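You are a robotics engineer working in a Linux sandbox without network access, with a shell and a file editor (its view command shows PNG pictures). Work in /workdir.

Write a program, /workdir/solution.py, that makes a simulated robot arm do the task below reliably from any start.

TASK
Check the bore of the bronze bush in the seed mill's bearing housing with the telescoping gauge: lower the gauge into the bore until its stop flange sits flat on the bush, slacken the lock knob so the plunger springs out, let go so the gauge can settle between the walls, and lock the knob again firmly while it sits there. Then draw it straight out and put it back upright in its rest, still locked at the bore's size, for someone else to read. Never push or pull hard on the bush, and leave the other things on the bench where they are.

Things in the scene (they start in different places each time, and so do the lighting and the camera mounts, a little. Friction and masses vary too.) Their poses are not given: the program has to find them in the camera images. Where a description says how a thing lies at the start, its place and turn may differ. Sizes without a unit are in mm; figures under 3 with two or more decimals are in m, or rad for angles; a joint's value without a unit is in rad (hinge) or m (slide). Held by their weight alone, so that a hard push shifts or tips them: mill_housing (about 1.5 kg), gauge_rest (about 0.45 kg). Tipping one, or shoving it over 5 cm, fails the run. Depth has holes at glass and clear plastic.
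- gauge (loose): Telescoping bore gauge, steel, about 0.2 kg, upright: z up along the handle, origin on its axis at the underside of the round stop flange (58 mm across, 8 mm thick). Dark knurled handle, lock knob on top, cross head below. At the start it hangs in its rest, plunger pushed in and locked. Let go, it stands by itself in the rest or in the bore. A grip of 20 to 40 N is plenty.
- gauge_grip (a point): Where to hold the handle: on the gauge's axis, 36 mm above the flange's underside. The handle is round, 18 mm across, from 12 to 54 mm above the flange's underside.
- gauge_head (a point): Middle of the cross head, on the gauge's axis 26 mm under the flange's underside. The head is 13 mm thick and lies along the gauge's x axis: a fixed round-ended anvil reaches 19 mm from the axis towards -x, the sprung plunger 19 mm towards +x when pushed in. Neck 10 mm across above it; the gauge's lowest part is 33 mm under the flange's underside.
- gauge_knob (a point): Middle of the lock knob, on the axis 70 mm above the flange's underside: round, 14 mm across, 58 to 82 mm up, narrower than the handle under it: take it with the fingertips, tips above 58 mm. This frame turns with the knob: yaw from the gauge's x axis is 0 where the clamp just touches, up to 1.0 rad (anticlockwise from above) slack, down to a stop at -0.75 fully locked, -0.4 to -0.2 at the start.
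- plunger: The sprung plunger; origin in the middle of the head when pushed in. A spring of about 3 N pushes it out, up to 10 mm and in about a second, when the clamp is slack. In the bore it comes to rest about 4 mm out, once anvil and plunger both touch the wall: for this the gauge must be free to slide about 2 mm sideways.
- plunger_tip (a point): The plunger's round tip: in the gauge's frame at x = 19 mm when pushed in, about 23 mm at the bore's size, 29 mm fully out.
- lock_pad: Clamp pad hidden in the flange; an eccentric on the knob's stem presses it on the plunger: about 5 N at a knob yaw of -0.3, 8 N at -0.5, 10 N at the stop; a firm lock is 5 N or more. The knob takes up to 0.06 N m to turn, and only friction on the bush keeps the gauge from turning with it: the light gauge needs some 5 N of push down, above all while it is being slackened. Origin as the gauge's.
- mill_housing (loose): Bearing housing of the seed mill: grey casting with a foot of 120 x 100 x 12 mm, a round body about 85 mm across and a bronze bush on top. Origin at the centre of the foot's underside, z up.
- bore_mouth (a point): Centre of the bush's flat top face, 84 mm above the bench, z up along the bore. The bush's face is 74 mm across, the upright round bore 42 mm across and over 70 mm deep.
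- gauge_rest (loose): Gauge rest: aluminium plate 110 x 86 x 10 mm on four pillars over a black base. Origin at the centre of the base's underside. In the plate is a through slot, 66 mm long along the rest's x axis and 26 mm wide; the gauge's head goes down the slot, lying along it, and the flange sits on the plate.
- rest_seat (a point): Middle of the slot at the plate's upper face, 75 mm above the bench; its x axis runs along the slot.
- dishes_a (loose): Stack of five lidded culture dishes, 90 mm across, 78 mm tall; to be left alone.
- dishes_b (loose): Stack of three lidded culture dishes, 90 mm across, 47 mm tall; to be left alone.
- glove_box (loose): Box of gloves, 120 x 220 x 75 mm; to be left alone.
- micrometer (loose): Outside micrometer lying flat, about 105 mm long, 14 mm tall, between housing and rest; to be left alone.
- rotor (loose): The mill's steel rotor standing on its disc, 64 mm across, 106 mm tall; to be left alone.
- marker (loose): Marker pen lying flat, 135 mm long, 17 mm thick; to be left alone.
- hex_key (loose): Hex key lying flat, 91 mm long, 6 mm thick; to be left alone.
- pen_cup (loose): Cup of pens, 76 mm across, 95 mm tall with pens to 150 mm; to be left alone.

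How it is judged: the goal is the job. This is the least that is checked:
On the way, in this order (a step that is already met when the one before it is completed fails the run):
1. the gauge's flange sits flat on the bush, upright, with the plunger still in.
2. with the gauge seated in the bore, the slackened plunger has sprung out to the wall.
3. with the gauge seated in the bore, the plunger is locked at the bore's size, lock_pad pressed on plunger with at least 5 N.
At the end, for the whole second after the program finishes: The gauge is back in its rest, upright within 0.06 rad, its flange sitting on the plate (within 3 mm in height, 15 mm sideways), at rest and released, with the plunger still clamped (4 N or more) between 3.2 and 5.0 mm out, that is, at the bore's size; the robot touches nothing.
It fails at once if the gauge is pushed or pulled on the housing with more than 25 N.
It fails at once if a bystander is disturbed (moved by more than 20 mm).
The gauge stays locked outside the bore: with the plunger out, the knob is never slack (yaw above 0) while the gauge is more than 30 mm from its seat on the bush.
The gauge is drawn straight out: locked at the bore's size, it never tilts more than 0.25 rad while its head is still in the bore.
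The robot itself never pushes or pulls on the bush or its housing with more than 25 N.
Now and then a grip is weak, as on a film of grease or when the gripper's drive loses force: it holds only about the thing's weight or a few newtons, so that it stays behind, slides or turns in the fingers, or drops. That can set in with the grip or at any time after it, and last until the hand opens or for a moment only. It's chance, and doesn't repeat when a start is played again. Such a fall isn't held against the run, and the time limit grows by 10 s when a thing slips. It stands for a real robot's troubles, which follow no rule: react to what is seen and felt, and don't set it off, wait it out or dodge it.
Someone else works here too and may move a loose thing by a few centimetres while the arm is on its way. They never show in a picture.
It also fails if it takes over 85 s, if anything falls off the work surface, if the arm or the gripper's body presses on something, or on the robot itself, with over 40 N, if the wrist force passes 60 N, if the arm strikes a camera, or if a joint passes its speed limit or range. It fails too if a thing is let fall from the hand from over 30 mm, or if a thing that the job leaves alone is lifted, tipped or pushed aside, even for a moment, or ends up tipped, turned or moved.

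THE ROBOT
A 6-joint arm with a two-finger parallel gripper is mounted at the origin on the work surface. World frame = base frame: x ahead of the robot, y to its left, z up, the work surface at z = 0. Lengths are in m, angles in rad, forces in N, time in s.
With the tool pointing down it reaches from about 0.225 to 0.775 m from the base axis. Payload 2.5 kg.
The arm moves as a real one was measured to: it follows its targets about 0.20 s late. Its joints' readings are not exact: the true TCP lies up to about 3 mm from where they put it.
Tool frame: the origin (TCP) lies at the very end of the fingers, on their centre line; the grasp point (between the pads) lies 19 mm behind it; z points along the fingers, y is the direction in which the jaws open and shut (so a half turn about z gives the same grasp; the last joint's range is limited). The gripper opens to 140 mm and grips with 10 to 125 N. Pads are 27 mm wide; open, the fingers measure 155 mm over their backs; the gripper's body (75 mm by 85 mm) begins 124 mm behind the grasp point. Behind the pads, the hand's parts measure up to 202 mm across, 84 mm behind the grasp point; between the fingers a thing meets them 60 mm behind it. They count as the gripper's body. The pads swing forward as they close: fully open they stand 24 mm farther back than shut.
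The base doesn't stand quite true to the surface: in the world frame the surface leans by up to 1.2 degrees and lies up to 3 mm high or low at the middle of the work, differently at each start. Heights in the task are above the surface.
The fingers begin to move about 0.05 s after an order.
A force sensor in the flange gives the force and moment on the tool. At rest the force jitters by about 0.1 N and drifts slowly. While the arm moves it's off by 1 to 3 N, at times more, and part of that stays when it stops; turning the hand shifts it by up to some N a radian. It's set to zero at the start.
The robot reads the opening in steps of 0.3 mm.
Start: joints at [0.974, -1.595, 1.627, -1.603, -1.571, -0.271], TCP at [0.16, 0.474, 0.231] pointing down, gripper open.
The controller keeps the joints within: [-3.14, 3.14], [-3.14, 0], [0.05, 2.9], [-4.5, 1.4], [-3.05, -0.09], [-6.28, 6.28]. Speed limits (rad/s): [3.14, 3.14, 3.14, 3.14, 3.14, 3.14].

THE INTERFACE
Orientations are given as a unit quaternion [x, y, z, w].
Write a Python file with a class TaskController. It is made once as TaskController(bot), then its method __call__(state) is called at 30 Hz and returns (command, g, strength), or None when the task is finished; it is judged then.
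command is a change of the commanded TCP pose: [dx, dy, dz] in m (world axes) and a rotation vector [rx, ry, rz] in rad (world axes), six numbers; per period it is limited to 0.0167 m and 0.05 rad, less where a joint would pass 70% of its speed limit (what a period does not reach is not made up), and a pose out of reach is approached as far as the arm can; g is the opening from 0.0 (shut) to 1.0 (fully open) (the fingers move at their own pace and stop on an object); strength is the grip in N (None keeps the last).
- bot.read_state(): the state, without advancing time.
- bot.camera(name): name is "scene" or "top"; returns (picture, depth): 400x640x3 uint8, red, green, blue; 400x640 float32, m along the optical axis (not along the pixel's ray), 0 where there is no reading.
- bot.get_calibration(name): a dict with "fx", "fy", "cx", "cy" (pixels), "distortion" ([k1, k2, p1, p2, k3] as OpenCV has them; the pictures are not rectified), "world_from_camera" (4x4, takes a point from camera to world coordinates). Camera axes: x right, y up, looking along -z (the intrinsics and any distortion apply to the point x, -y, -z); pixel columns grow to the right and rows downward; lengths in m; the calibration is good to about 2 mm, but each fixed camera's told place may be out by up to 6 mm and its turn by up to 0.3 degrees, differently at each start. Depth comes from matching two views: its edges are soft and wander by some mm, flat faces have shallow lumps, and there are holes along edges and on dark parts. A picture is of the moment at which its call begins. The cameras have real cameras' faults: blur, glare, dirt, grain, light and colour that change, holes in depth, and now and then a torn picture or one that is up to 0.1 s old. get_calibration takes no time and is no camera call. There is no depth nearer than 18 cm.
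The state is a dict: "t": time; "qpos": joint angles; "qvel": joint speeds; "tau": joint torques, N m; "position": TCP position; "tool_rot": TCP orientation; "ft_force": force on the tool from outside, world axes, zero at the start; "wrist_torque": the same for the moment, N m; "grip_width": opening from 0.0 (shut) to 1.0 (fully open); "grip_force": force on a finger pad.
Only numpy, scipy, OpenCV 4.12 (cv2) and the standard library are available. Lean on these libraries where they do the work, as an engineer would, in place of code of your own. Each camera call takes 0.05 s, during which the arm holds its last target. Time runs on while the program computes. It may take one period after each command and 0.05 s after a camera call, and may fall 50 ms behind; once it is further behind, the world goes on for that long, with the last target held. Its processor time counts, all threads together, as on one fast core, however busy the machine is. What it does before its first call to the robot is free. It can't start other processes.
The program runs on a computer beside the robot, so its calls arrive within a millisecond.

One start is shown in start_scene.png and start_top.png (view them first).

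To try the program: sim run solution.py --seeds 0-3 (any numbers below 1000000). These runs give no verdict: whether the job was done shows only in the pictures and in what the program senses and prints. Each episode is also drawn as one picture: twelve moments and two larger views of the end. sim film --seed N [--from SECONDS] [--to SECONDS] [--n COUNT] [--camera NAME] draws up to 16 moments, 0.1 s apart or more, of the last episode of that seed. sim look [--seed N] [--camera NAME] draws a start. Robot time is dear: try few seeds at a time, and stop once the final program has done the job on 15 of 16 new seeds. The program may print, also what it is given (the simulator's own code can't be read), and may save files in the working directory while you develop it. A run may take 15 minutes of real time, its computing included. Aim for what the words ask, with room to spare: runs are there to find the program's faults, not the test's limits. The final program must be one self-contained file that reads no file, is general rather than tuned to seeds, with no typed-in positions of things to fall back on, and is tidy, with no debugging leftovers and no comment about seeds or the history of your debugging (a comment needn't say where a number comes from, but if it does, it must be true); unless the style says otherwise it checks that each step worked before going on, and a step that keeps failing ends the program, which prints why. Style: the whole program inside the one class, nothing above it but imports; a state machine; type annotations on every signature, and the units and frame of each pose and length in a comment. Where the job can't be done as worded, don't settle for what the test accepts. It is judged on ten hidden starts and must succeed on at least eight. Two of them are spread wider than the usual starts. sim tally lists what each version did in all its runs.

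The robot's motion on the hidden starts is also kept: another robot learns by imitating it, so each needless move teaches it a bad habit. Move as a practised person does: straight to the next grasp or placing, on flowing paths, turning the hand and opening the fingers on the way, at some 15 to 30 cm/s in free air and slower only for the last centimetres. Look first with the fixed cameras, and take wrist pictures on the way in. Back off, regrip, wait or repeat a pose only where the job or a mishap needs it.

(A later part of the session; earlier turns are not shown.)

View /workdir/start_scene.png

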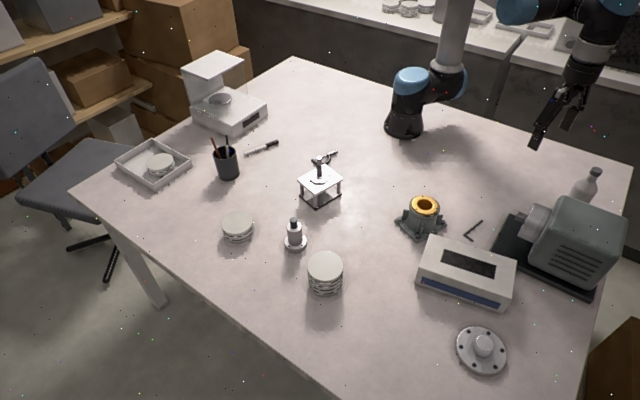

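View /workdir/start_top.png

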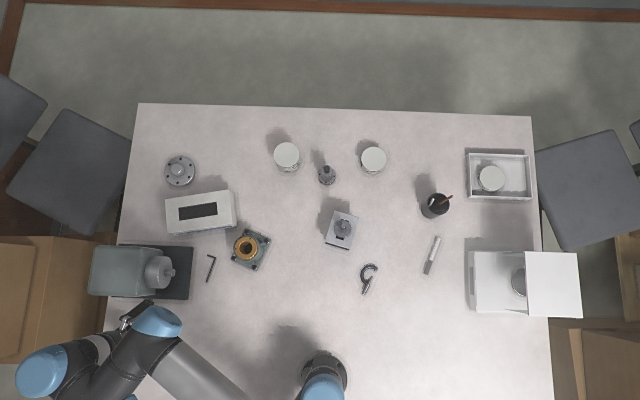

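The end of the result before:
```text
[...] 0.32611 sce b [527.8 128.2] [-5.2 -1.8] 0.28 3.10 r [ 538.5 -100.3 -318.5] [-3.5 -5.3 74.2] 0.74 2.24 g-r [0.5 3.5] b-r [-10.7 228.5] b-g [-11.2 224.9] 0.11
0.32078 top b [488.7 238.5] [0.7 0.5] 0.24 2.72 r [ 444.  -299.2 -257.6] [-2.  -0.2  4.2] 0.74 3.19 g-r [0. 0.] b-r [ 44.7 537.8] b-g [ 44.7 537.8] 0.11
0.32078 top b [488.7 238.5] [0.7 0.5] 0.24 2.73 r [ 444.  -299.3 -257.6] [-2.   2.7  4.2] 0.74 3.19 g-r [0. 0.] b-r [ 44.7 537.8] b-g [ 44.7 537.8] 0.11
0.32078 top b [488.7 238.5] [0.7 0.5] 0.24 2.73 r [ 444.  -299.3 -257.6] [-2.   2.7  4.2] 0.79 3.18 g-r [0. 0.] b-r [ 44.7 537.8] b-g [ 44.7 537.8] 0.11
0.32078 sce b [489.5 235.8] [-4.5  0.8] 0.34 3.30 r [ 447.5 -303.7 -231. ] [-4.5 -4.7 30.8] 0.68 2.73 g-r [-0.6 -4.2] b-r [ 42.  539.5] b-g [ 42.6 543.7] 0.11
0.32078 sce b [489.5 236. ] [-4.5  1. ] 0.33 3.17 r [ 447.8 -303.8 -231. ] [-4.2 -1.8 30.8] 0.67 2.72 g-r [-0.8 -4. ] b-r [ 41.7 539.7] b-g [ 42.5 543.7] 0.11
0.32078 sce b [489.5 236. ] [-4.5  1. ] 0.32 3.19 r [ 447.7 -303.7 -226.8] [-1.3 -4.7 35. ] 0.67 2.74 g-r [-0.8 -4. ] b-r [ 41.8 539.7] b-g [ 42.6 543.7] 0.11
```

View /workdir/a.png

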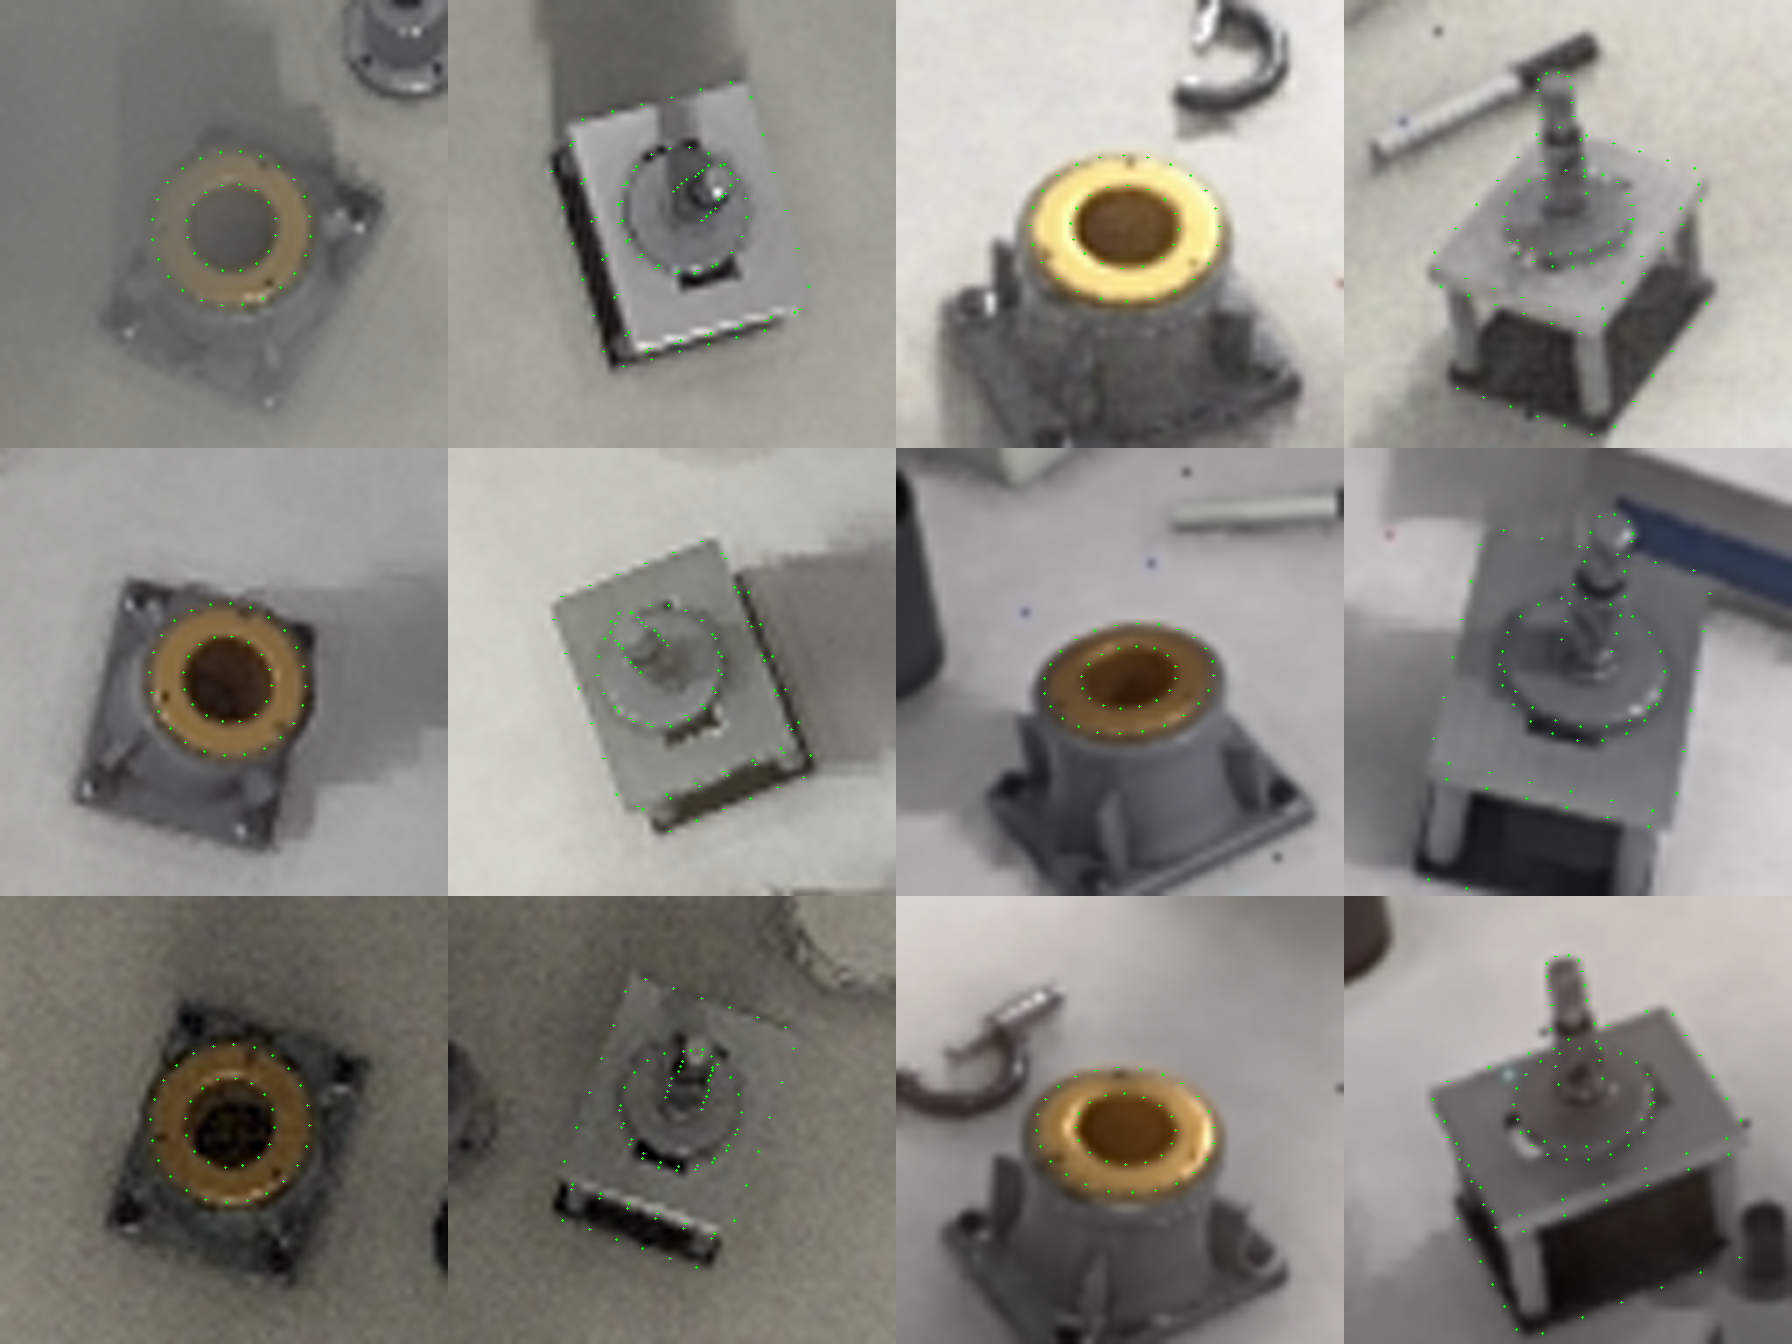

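```bash
cd /workdir; sed '/^if __name__/,$d' vis.py > e1.py; cat >> e1.py <<'E'
import pickle
from scipy.spatial.transform import Rotation as Ro
np.set_printoptions(precision=2,suppress=True,linewidth=200)
class TaskController(V):
    def __init__(s,bot):
        cv2.setNumThreads(1)
        s.bot=bot;s.gen=s.run();s.log=[];s.tag='';s.moves=[];s.w=.14;s.f=30;s.pics=[];s.pose=None
    def __call__(s,st):
        s.st=st
        if s.pose is None: s.cp=st['position'].copy();s.cr=Ro.from_quat(st['tool_rot'])
        try: next(s.gen)
        except StopIteration:
            pickle.dump((s.log,s.pics,s.cams),open('/workdir/data/e_%.5f.pkl'%s.cams[1].eye[0],'wb'));return None
        for m in s.moves:
            f=lambda u:(lambda u:u**3*(10-15*u+6*u*u))(np.clip(u,0,1))
            s.pose+=m[2]*(f((m[0]+1/30)/m[1])-f(m[0]/m[1]));m[0]+=1/30
        s.moves=[m for m in s.moves if m[0]<m[1]]
        p=s._world(s.plane,s.pose[:3]);r=s.tilt*Ro.from_euler('xz',[np.pi,s.pose[3]])
        c=np.r_[p-s.cp,(r*s.cr.inv()).as_rotvec()];s.cp,s.cr=p,r
        s.log.append(dict(st,tag=s.tag,cp=p,pose=s.pose.copy(),w=s.w))
        return c,s.w/.14,s.f
    def mv(s,d,T,delay=0): s.moves.append([-delay,T,np.array(d,float)])
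    def done(s,t=0):
        while s.moves: yield
        for i in range(int(t*30)): yield
    def F(s,n=6,k='ft_force'): return np.mean([l[k] for l in s.log[-n:]],0)
    def close(s,dia):
        while s.w>dia-.003: s.w-=.02/30; yield
        s.w=0
        yield from s.done(.5)
    def snap(s): s.pics.append((s.tag,s.bot.camera('scene'),s.bot.camera('top')))
    def press(s,f,v=.004,lim=.01):
        f0=s.F();z=s.pose[2]
        while s.st['ft_force'][2]-f0[2]<f and s.pose[2]>z-lim: s.pose[2]-=v/30; yield
        s.pose[2]+=v*.15
    def run(s):
        s.cams=[s._camera_model(n) for n in('scene','top')];B=[];R=[]
        for c in s.cams:
            sh=s.bot.camera(c.name);s._level(c,sh[1])
            B.append(s._find_bush(c,sh,(.5,0),(.33,.5))[0]);R.append(s._find_rest(c,sh,(.5,0),(.33,.5))[0])
            if c.name=='scene': go=s._fit_edges(c,sh[0],s._gauge_edges,R[0][:2],[.002,.002])[0]-R[0][:2]
        s.plane=(s.cams[0].plane+s.cams[1].plane)/2;s.tilt=Ro.from_rotvec([s.plane[1],-s.plane[0],0])
        b=np.mean(B,0);r=np.mean(R,0);g=r[:2]+go
        p=s.cp.copy();p-=s._world(s.plane,p)-s.cp
        x=s.cr.apply([1,0,0]);s.pose=np.r_[p,np.arctan2(x[1],x[0])]
        s.tag='go';s.w=.05
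        s.mv(np.r_[g-p[:2],0,r[2]-s.pose[3]],3.4);s.mv([0,0,.094-p[2],0],1.6,2.7)
        yield from s.done(.6);s.snap()
        s.tag='close';yield from s.close(.018);s.snap()
        s.tag='lift';s.mv([0,0,.065,0],1.);yield from s.done(.6)
        s.tag='carry';s.mv(np.r_[b-g,0,0],2.4);s.mv([0,0,-.017,0],.8,1.8);yield from s.done(.6);s.snap()
        s.tag='insert';yield from s.press(3,.012,.05);yield from s.done(.6);s.snap()
        print('seat',s.pose[2]*1e3)
        if s.pose[2]>.115: return
        s.tag='probe';s.mv([0,0,.002,0],.3);yield from s.done(.4)
        for ax in(0,1):
            u=np.array([np.cos(r[2]+ax*np.pi/2),np.sin(r[2]+ax*np.pi/2),0]);f0=s.F();p0=s.pose.copy();E=[]
            for sg in(1,-1):
                while (s.F(2)-f0)@u*sg>-2.5: s.pose[:3]+=sg*u*.005/30; yield
                E.append((s.pose-p0)[:3]@u);s.mv(p0-s.pose,.4);yield from s.done(.3)
            print('probe',ax,np.array(E)*1e3);s.mv(np.r_[u*np.mean(E),0],.4);yield from s.done(.4)
        s.tag='seat';yield from s.press(3);yield from s.done(.4)
        s.tag='open';s.w=.036;yield from s.done(.4)
        s.mv([0,0,.045,-.7],1);yield from s.done(.6);s.snap()
        s.tag='knob';yield from s.close(.014)
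        s.tag='press';yield from s.press(7,.002);yield from s.done(.5)
        s.tag='slack';s.mv([0,0,0,.8],1.5);yield from s.done(1.);s.snap()
        s.tag='rel';s.w=.03;yield from s.done(.6)
        s.tag='free';s.mv([0,0,0,.5],1);yield from s.done(.6);s.snap()
        s.tag='knob2';yield from s.close(.014)
        s.tag='press2';yield from s.press(7,.002);yield from s.done(.5)
        s.tag='lock';s.mv([0,0,0,-1.45],2.5);yield from s.done(.6)
        s.tag='rel2';s.w=.036;yield from s.done(.6)
        s.tag='down';s.mv([0,0,-.043,.85],1);yield from s.done(.6)
        s.tag='close2';yield from s.close(.018)
        s.tag='out';s.mv([0,0,.06,0],2);yield from s.done(.6);s.snap()
E
time sim run e1.py --seeds 3
cat > pl.py <<'E'
import pickle,sys,numpy as np,cv2
from scipy.spatial.transform import Rotation as Ro
def plot(log,t0=0,t1=999,out='a.png'):
    log=[l for l in log if t0<=l['t']<=t1]
    A=lambda k:np.array([l[k] for l in log]);t=A('t')
    x=Ro.from_quat(A('tool_rot')).apply([1,0,0])
    P=[('F',A('ft_force')),('Mxy',A('wrist_torque')[:,:2]),('Mz',A('wrist_torque')[:,2:]),('pos mm',(A('position')-np.median(A('position'),0)).clip(-.012,.012)*1e3),('z',np.c_[A('position')[:,2],A('cp')[:,2]]*1e3),('yaw',np.c_[np.arctan2(x[:,1],x[:,0]),A('pose')[:,3]]),('w,cmd,gf',np.c_[A('grip_width')*140,A('w')*1e3,A('grip_force')].clip(0,60))]
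    W,H=1800,190;im=np.full((H*len(P)+20,W+60,3),255,'u1');X=lambda v:(55+(v-t[0])/(t[-1]-t[0])*W)
    T=lambda s,p,c=(0,0,0):cv2.putText(im,s,(int(p[0]),int(p[1])),0,.42,c,1,cv2.LINE_AA)
    k=0
    for i,l in enumerate(log):
        if i==0 or l['tag']!=log[i-1]['tag']: cv2.line(im,(int(X(l['t'])),0),(int(X(l['t'])),H*len(P)),(170,)*3);T(l['tag'],(X(l['t']),12+12*(k%3)));k+=1
    for s in range(int(t[0])+1,int(t[-1])+1):T(str(s),(X(s)-4,H*len(P)+14))
    for j,(n,Y) in enumerate(P):
        lo,hi=Y.min(),Y.max()+1e-9;f=lambda v:j*H+H-8-(v-lo)/(hi-lo)*(H-20)
        for v in np.linspace(lo,hi,5):cv2.line(im,(55,int(f(v))),(W+55,int(f(v))),(225,)*3);T('%.3g'%v,(0,f(v)+4))
        T(n,(60,j*H+50),(150,0,150))
        for y,c in zip(Y.T,[(0,0,220),(0,150,0),(220,0,0)]):cv2.polylines(im,[np.c_[X(t),f(y)].astype('i4')],False,c,1,cv2.LINE_AA)
    cv2.imwrite(out,im)
if __name__=='__main__': plot(pickle.load(open(sys.argv[1],'rb'))[0],*map(float,sys.argv[2:4]),*sys.argv[4:])
E
python3 pl.py data/e_0.31012.pkl
```

View /workdir/a.png

```text
seed 3: ran (15.24 s, 0.17 s of it while the program computed)
  peaks (forces smoothed over 0.04 s; joint_speed as a share of its limit): {'wrist_N': 10.02, 'joint_speed': 0.34}; upsets: ['mill_housing was moved 25 mm at 10.2 s']
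  printed:
    seat 135.7999999999999
seed 3 drawn, picture: /workdir/pics/film_7_3.png
1 run

real	0m19.601s
user	0m0.027s
sys	0m0.009s
```

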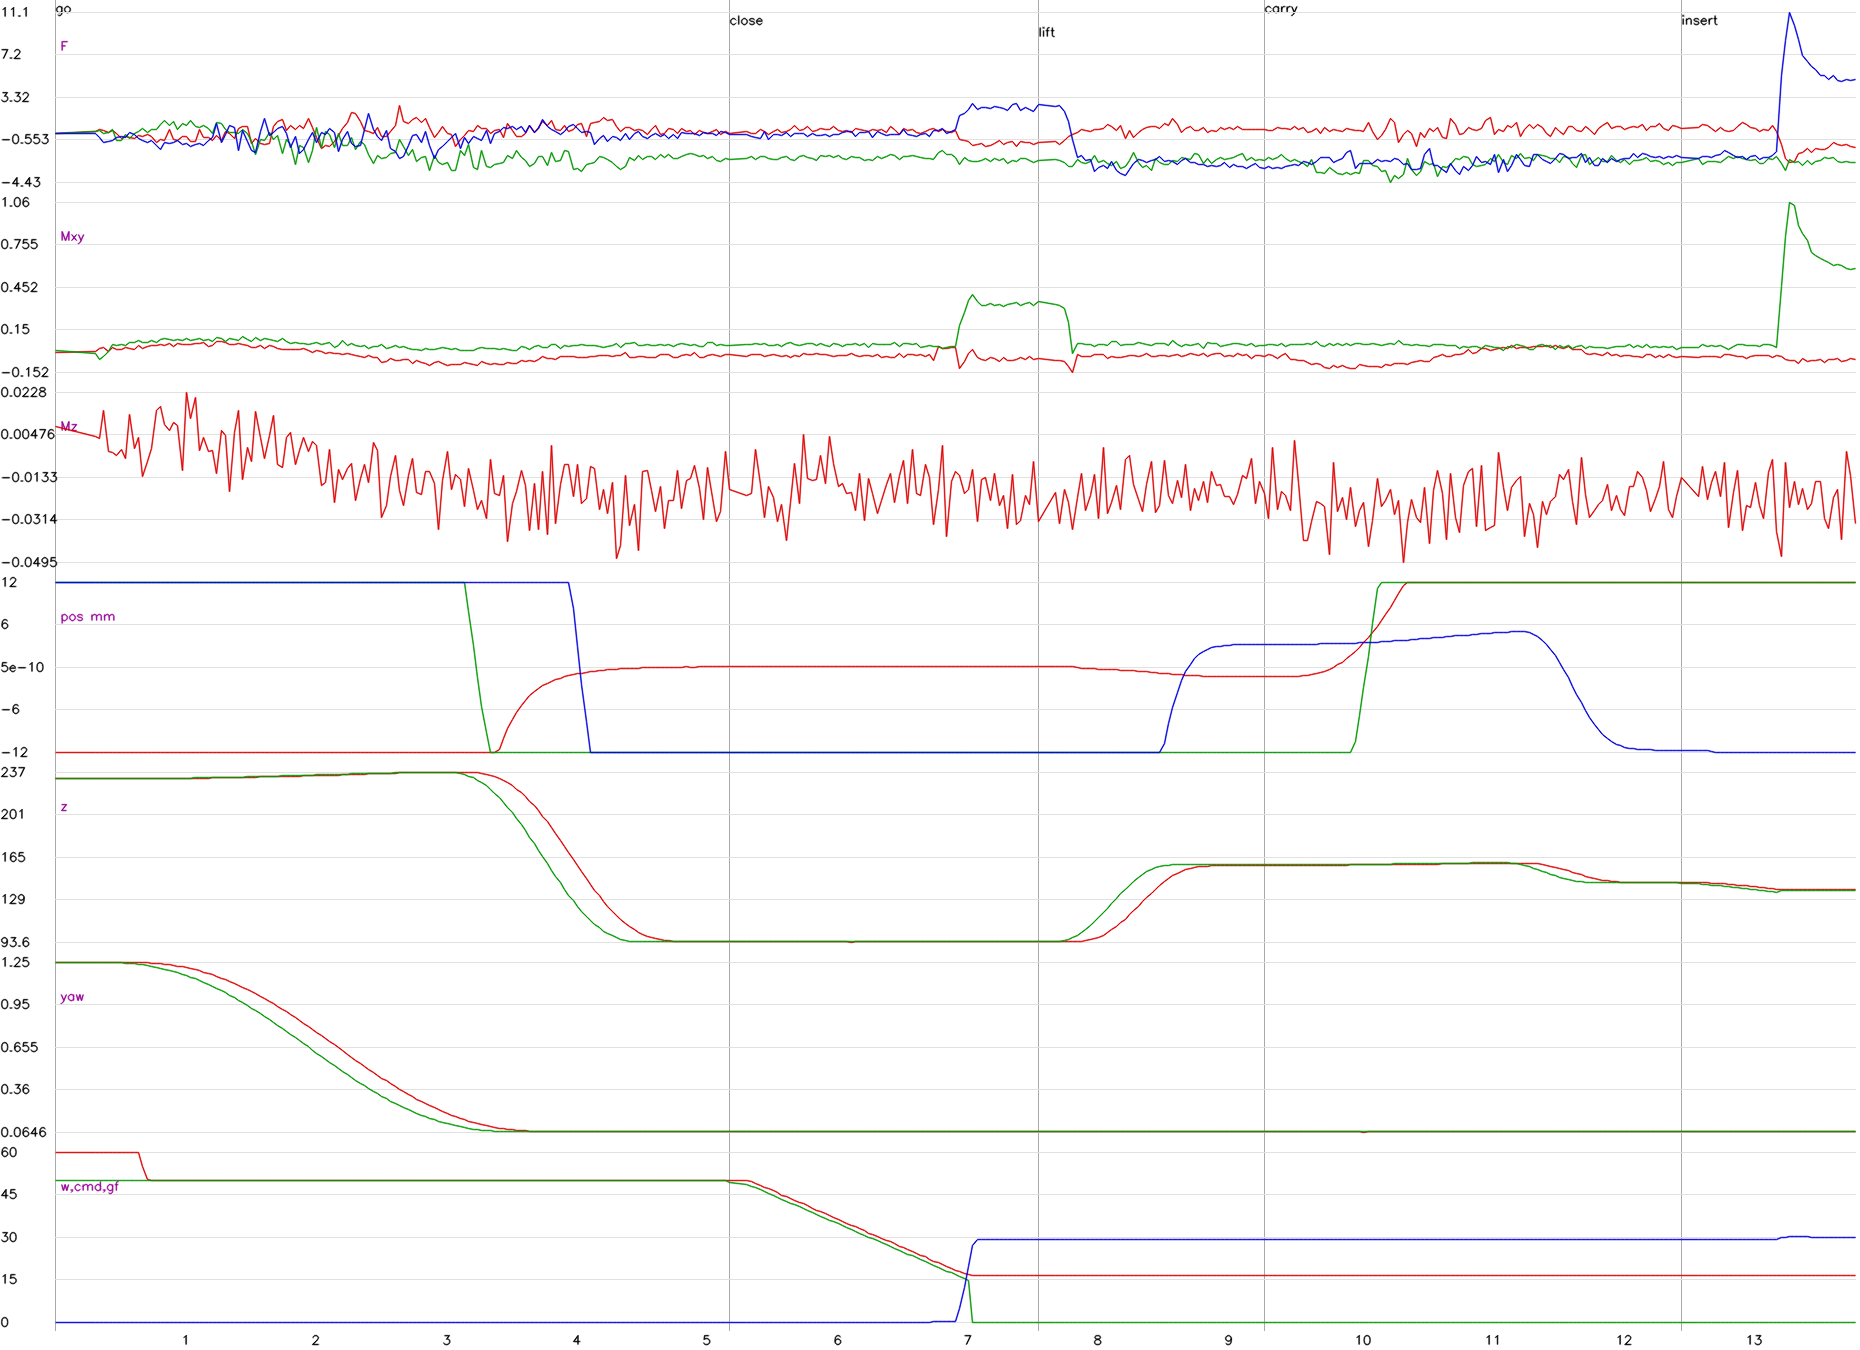

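```bash
cd /workdir; python3 - <<'E'
s=open('e1.py').read()
s=s.replace("        s.tag='insert'","""        nb=s._find_bush(s.cams[0],s.pics[-1][1],B[0],(.1,.1));print(nb,B[0]);s.mv(np.r_[nb[0]-B[0],0,0],.6);yield from s.done(.4);s.snap()
        s.tag='insert'""")
open('e1.py','w').write(s)
E
sim run e1.py --seeds 3;python3 pl.py data/e_0.31012.pkl 12 32 a.png; python3 pl.py data/e_0.31012.pkl 30 70 b.png
```

View /workdir/a.png

```text
seed 3: stopped at 85.00 s: out of time (85.0 s, 0.17 s of it while the program computed)
  peaks (forces smoothed over 0.04 s; joint_speed as a share of its limit): {'wrist_N': 8.61, 'joint_speed': 0.34}; upsets: ['mill_housing was moved 25 mm at 10.2 s']
  printed:
    (array([0.6 , 0.16]), np.float32(0.22256488), np.float32(2.2563908), array([0.61, 0.17])) [0.62 0.14]
    seat 103.39999999999972
seed 3 drawn, picture: /workdir/pics/film_8_3.png
1 run
Traceback (most recent call last):
  File "/workdir/pl.py", line 20, in <module>
    if __name__=='__main__': plot(pickle.load(open(sys.argv[1],'rb'))[0],*map(float,sys.argv[2:4]),*sys.argv[4:])
                             ~~~~^^^^^^^^^^^^^^^^^^^^^^^^^^^^^^^^^^^^^^^^^^^^^^^^^^^^^^^^^^^^^^^^^^^^^^^^^^^^^^^^
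  File "/workdir/pl.py", line 6, in plot
    x=Ro.from_quat(A('tool_rot')).apply([1,0,0])
      ~~~~~~~~~~~~^^^^^^^^^^^^^^^
  File "scipy/spatial/transform/_rotation.pyx", line 1012, in scipy.spatial.transform._rotation.Rotation.from_quat
  File "scipy/spatial/transform/_rotation.pyx", line 850, in scipy.spatial.transform._rotation.Rotation.__init__
ValueError: Expected `quat` to have shape (4,) or (N, 4), got (0,).
```

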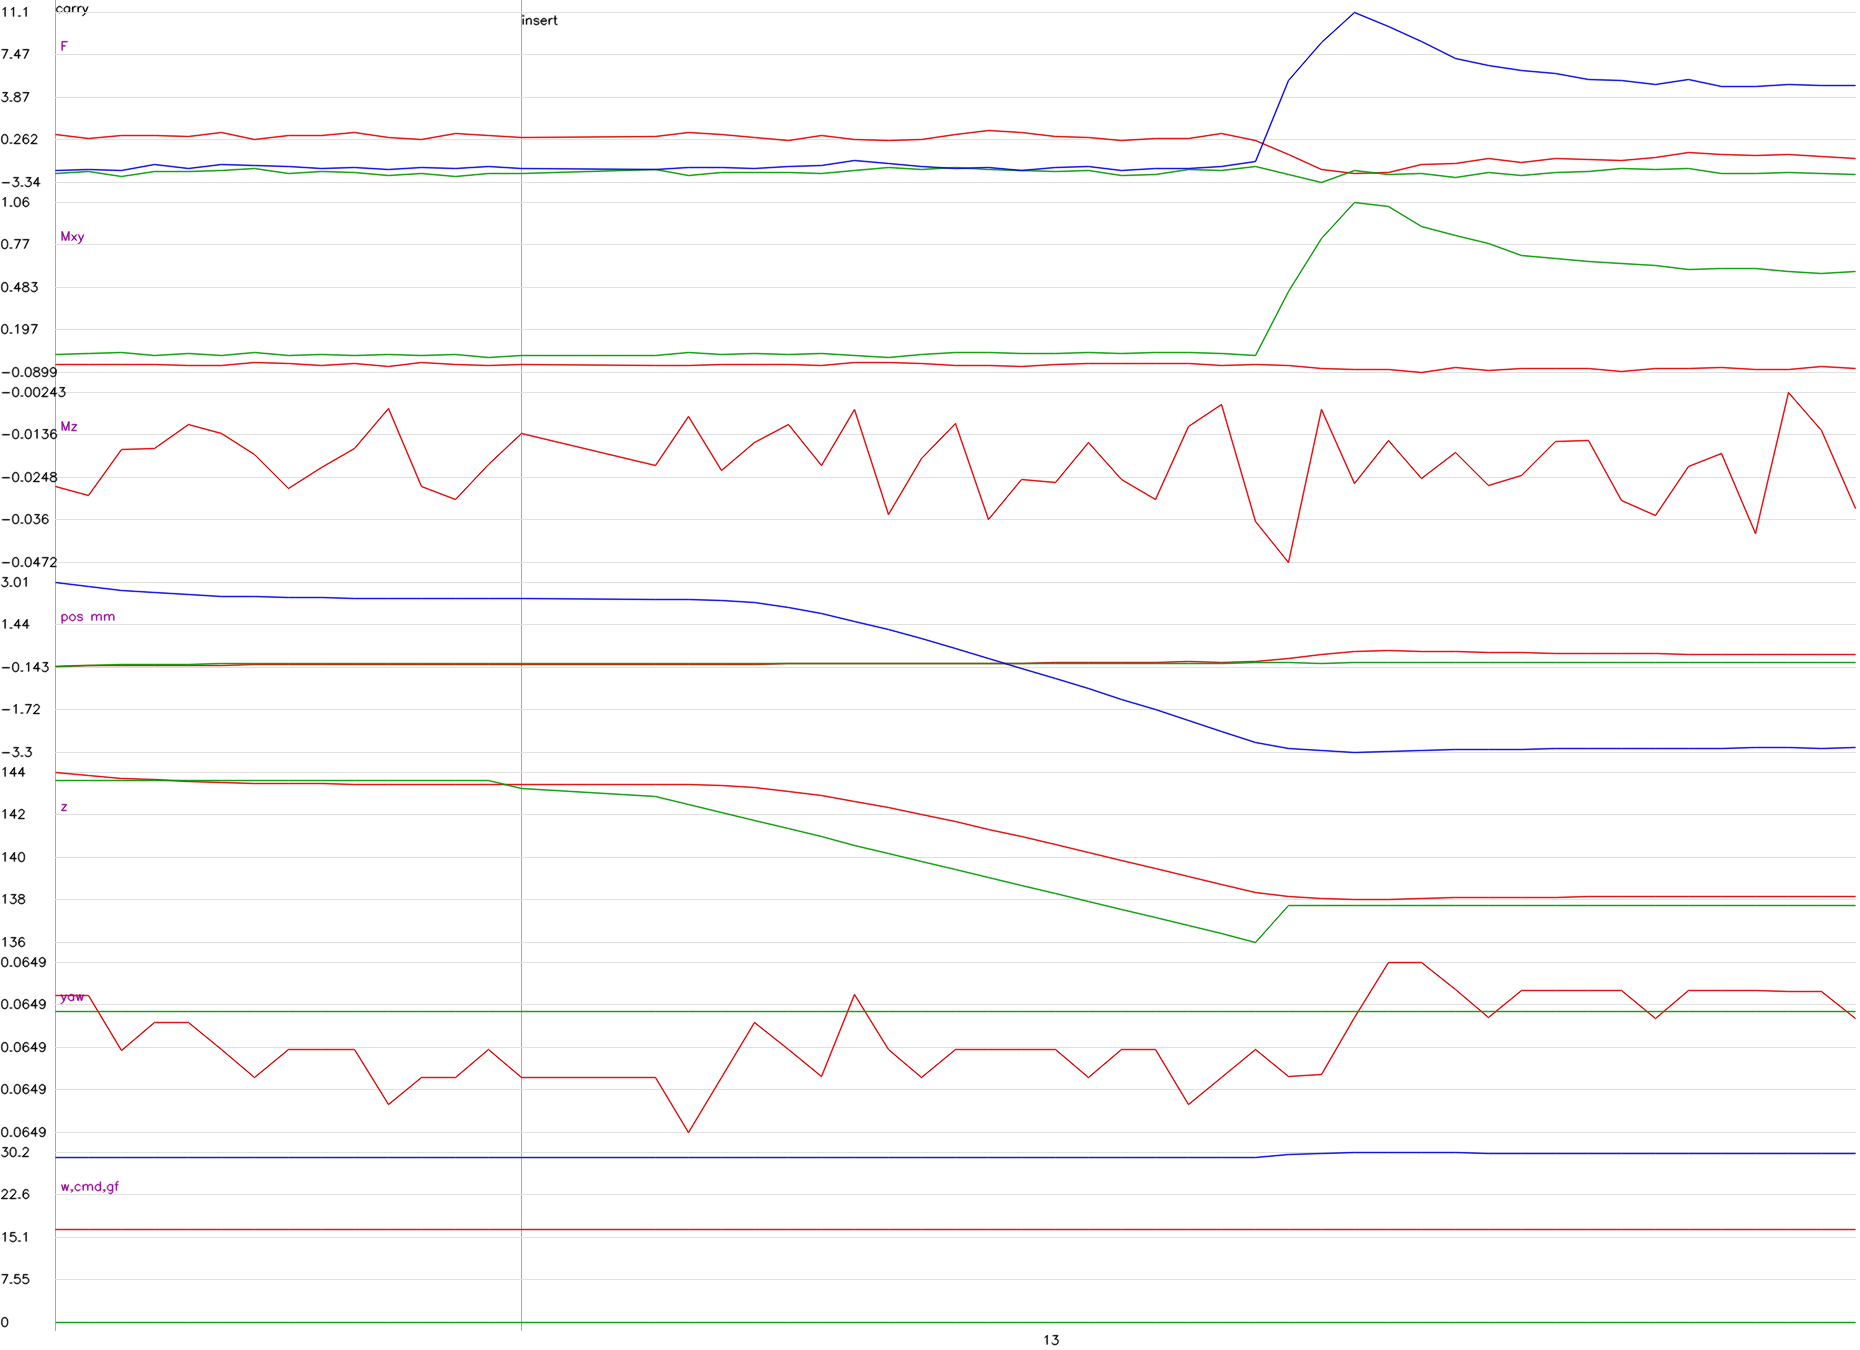

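View /workdir/pics/film_8_3.png

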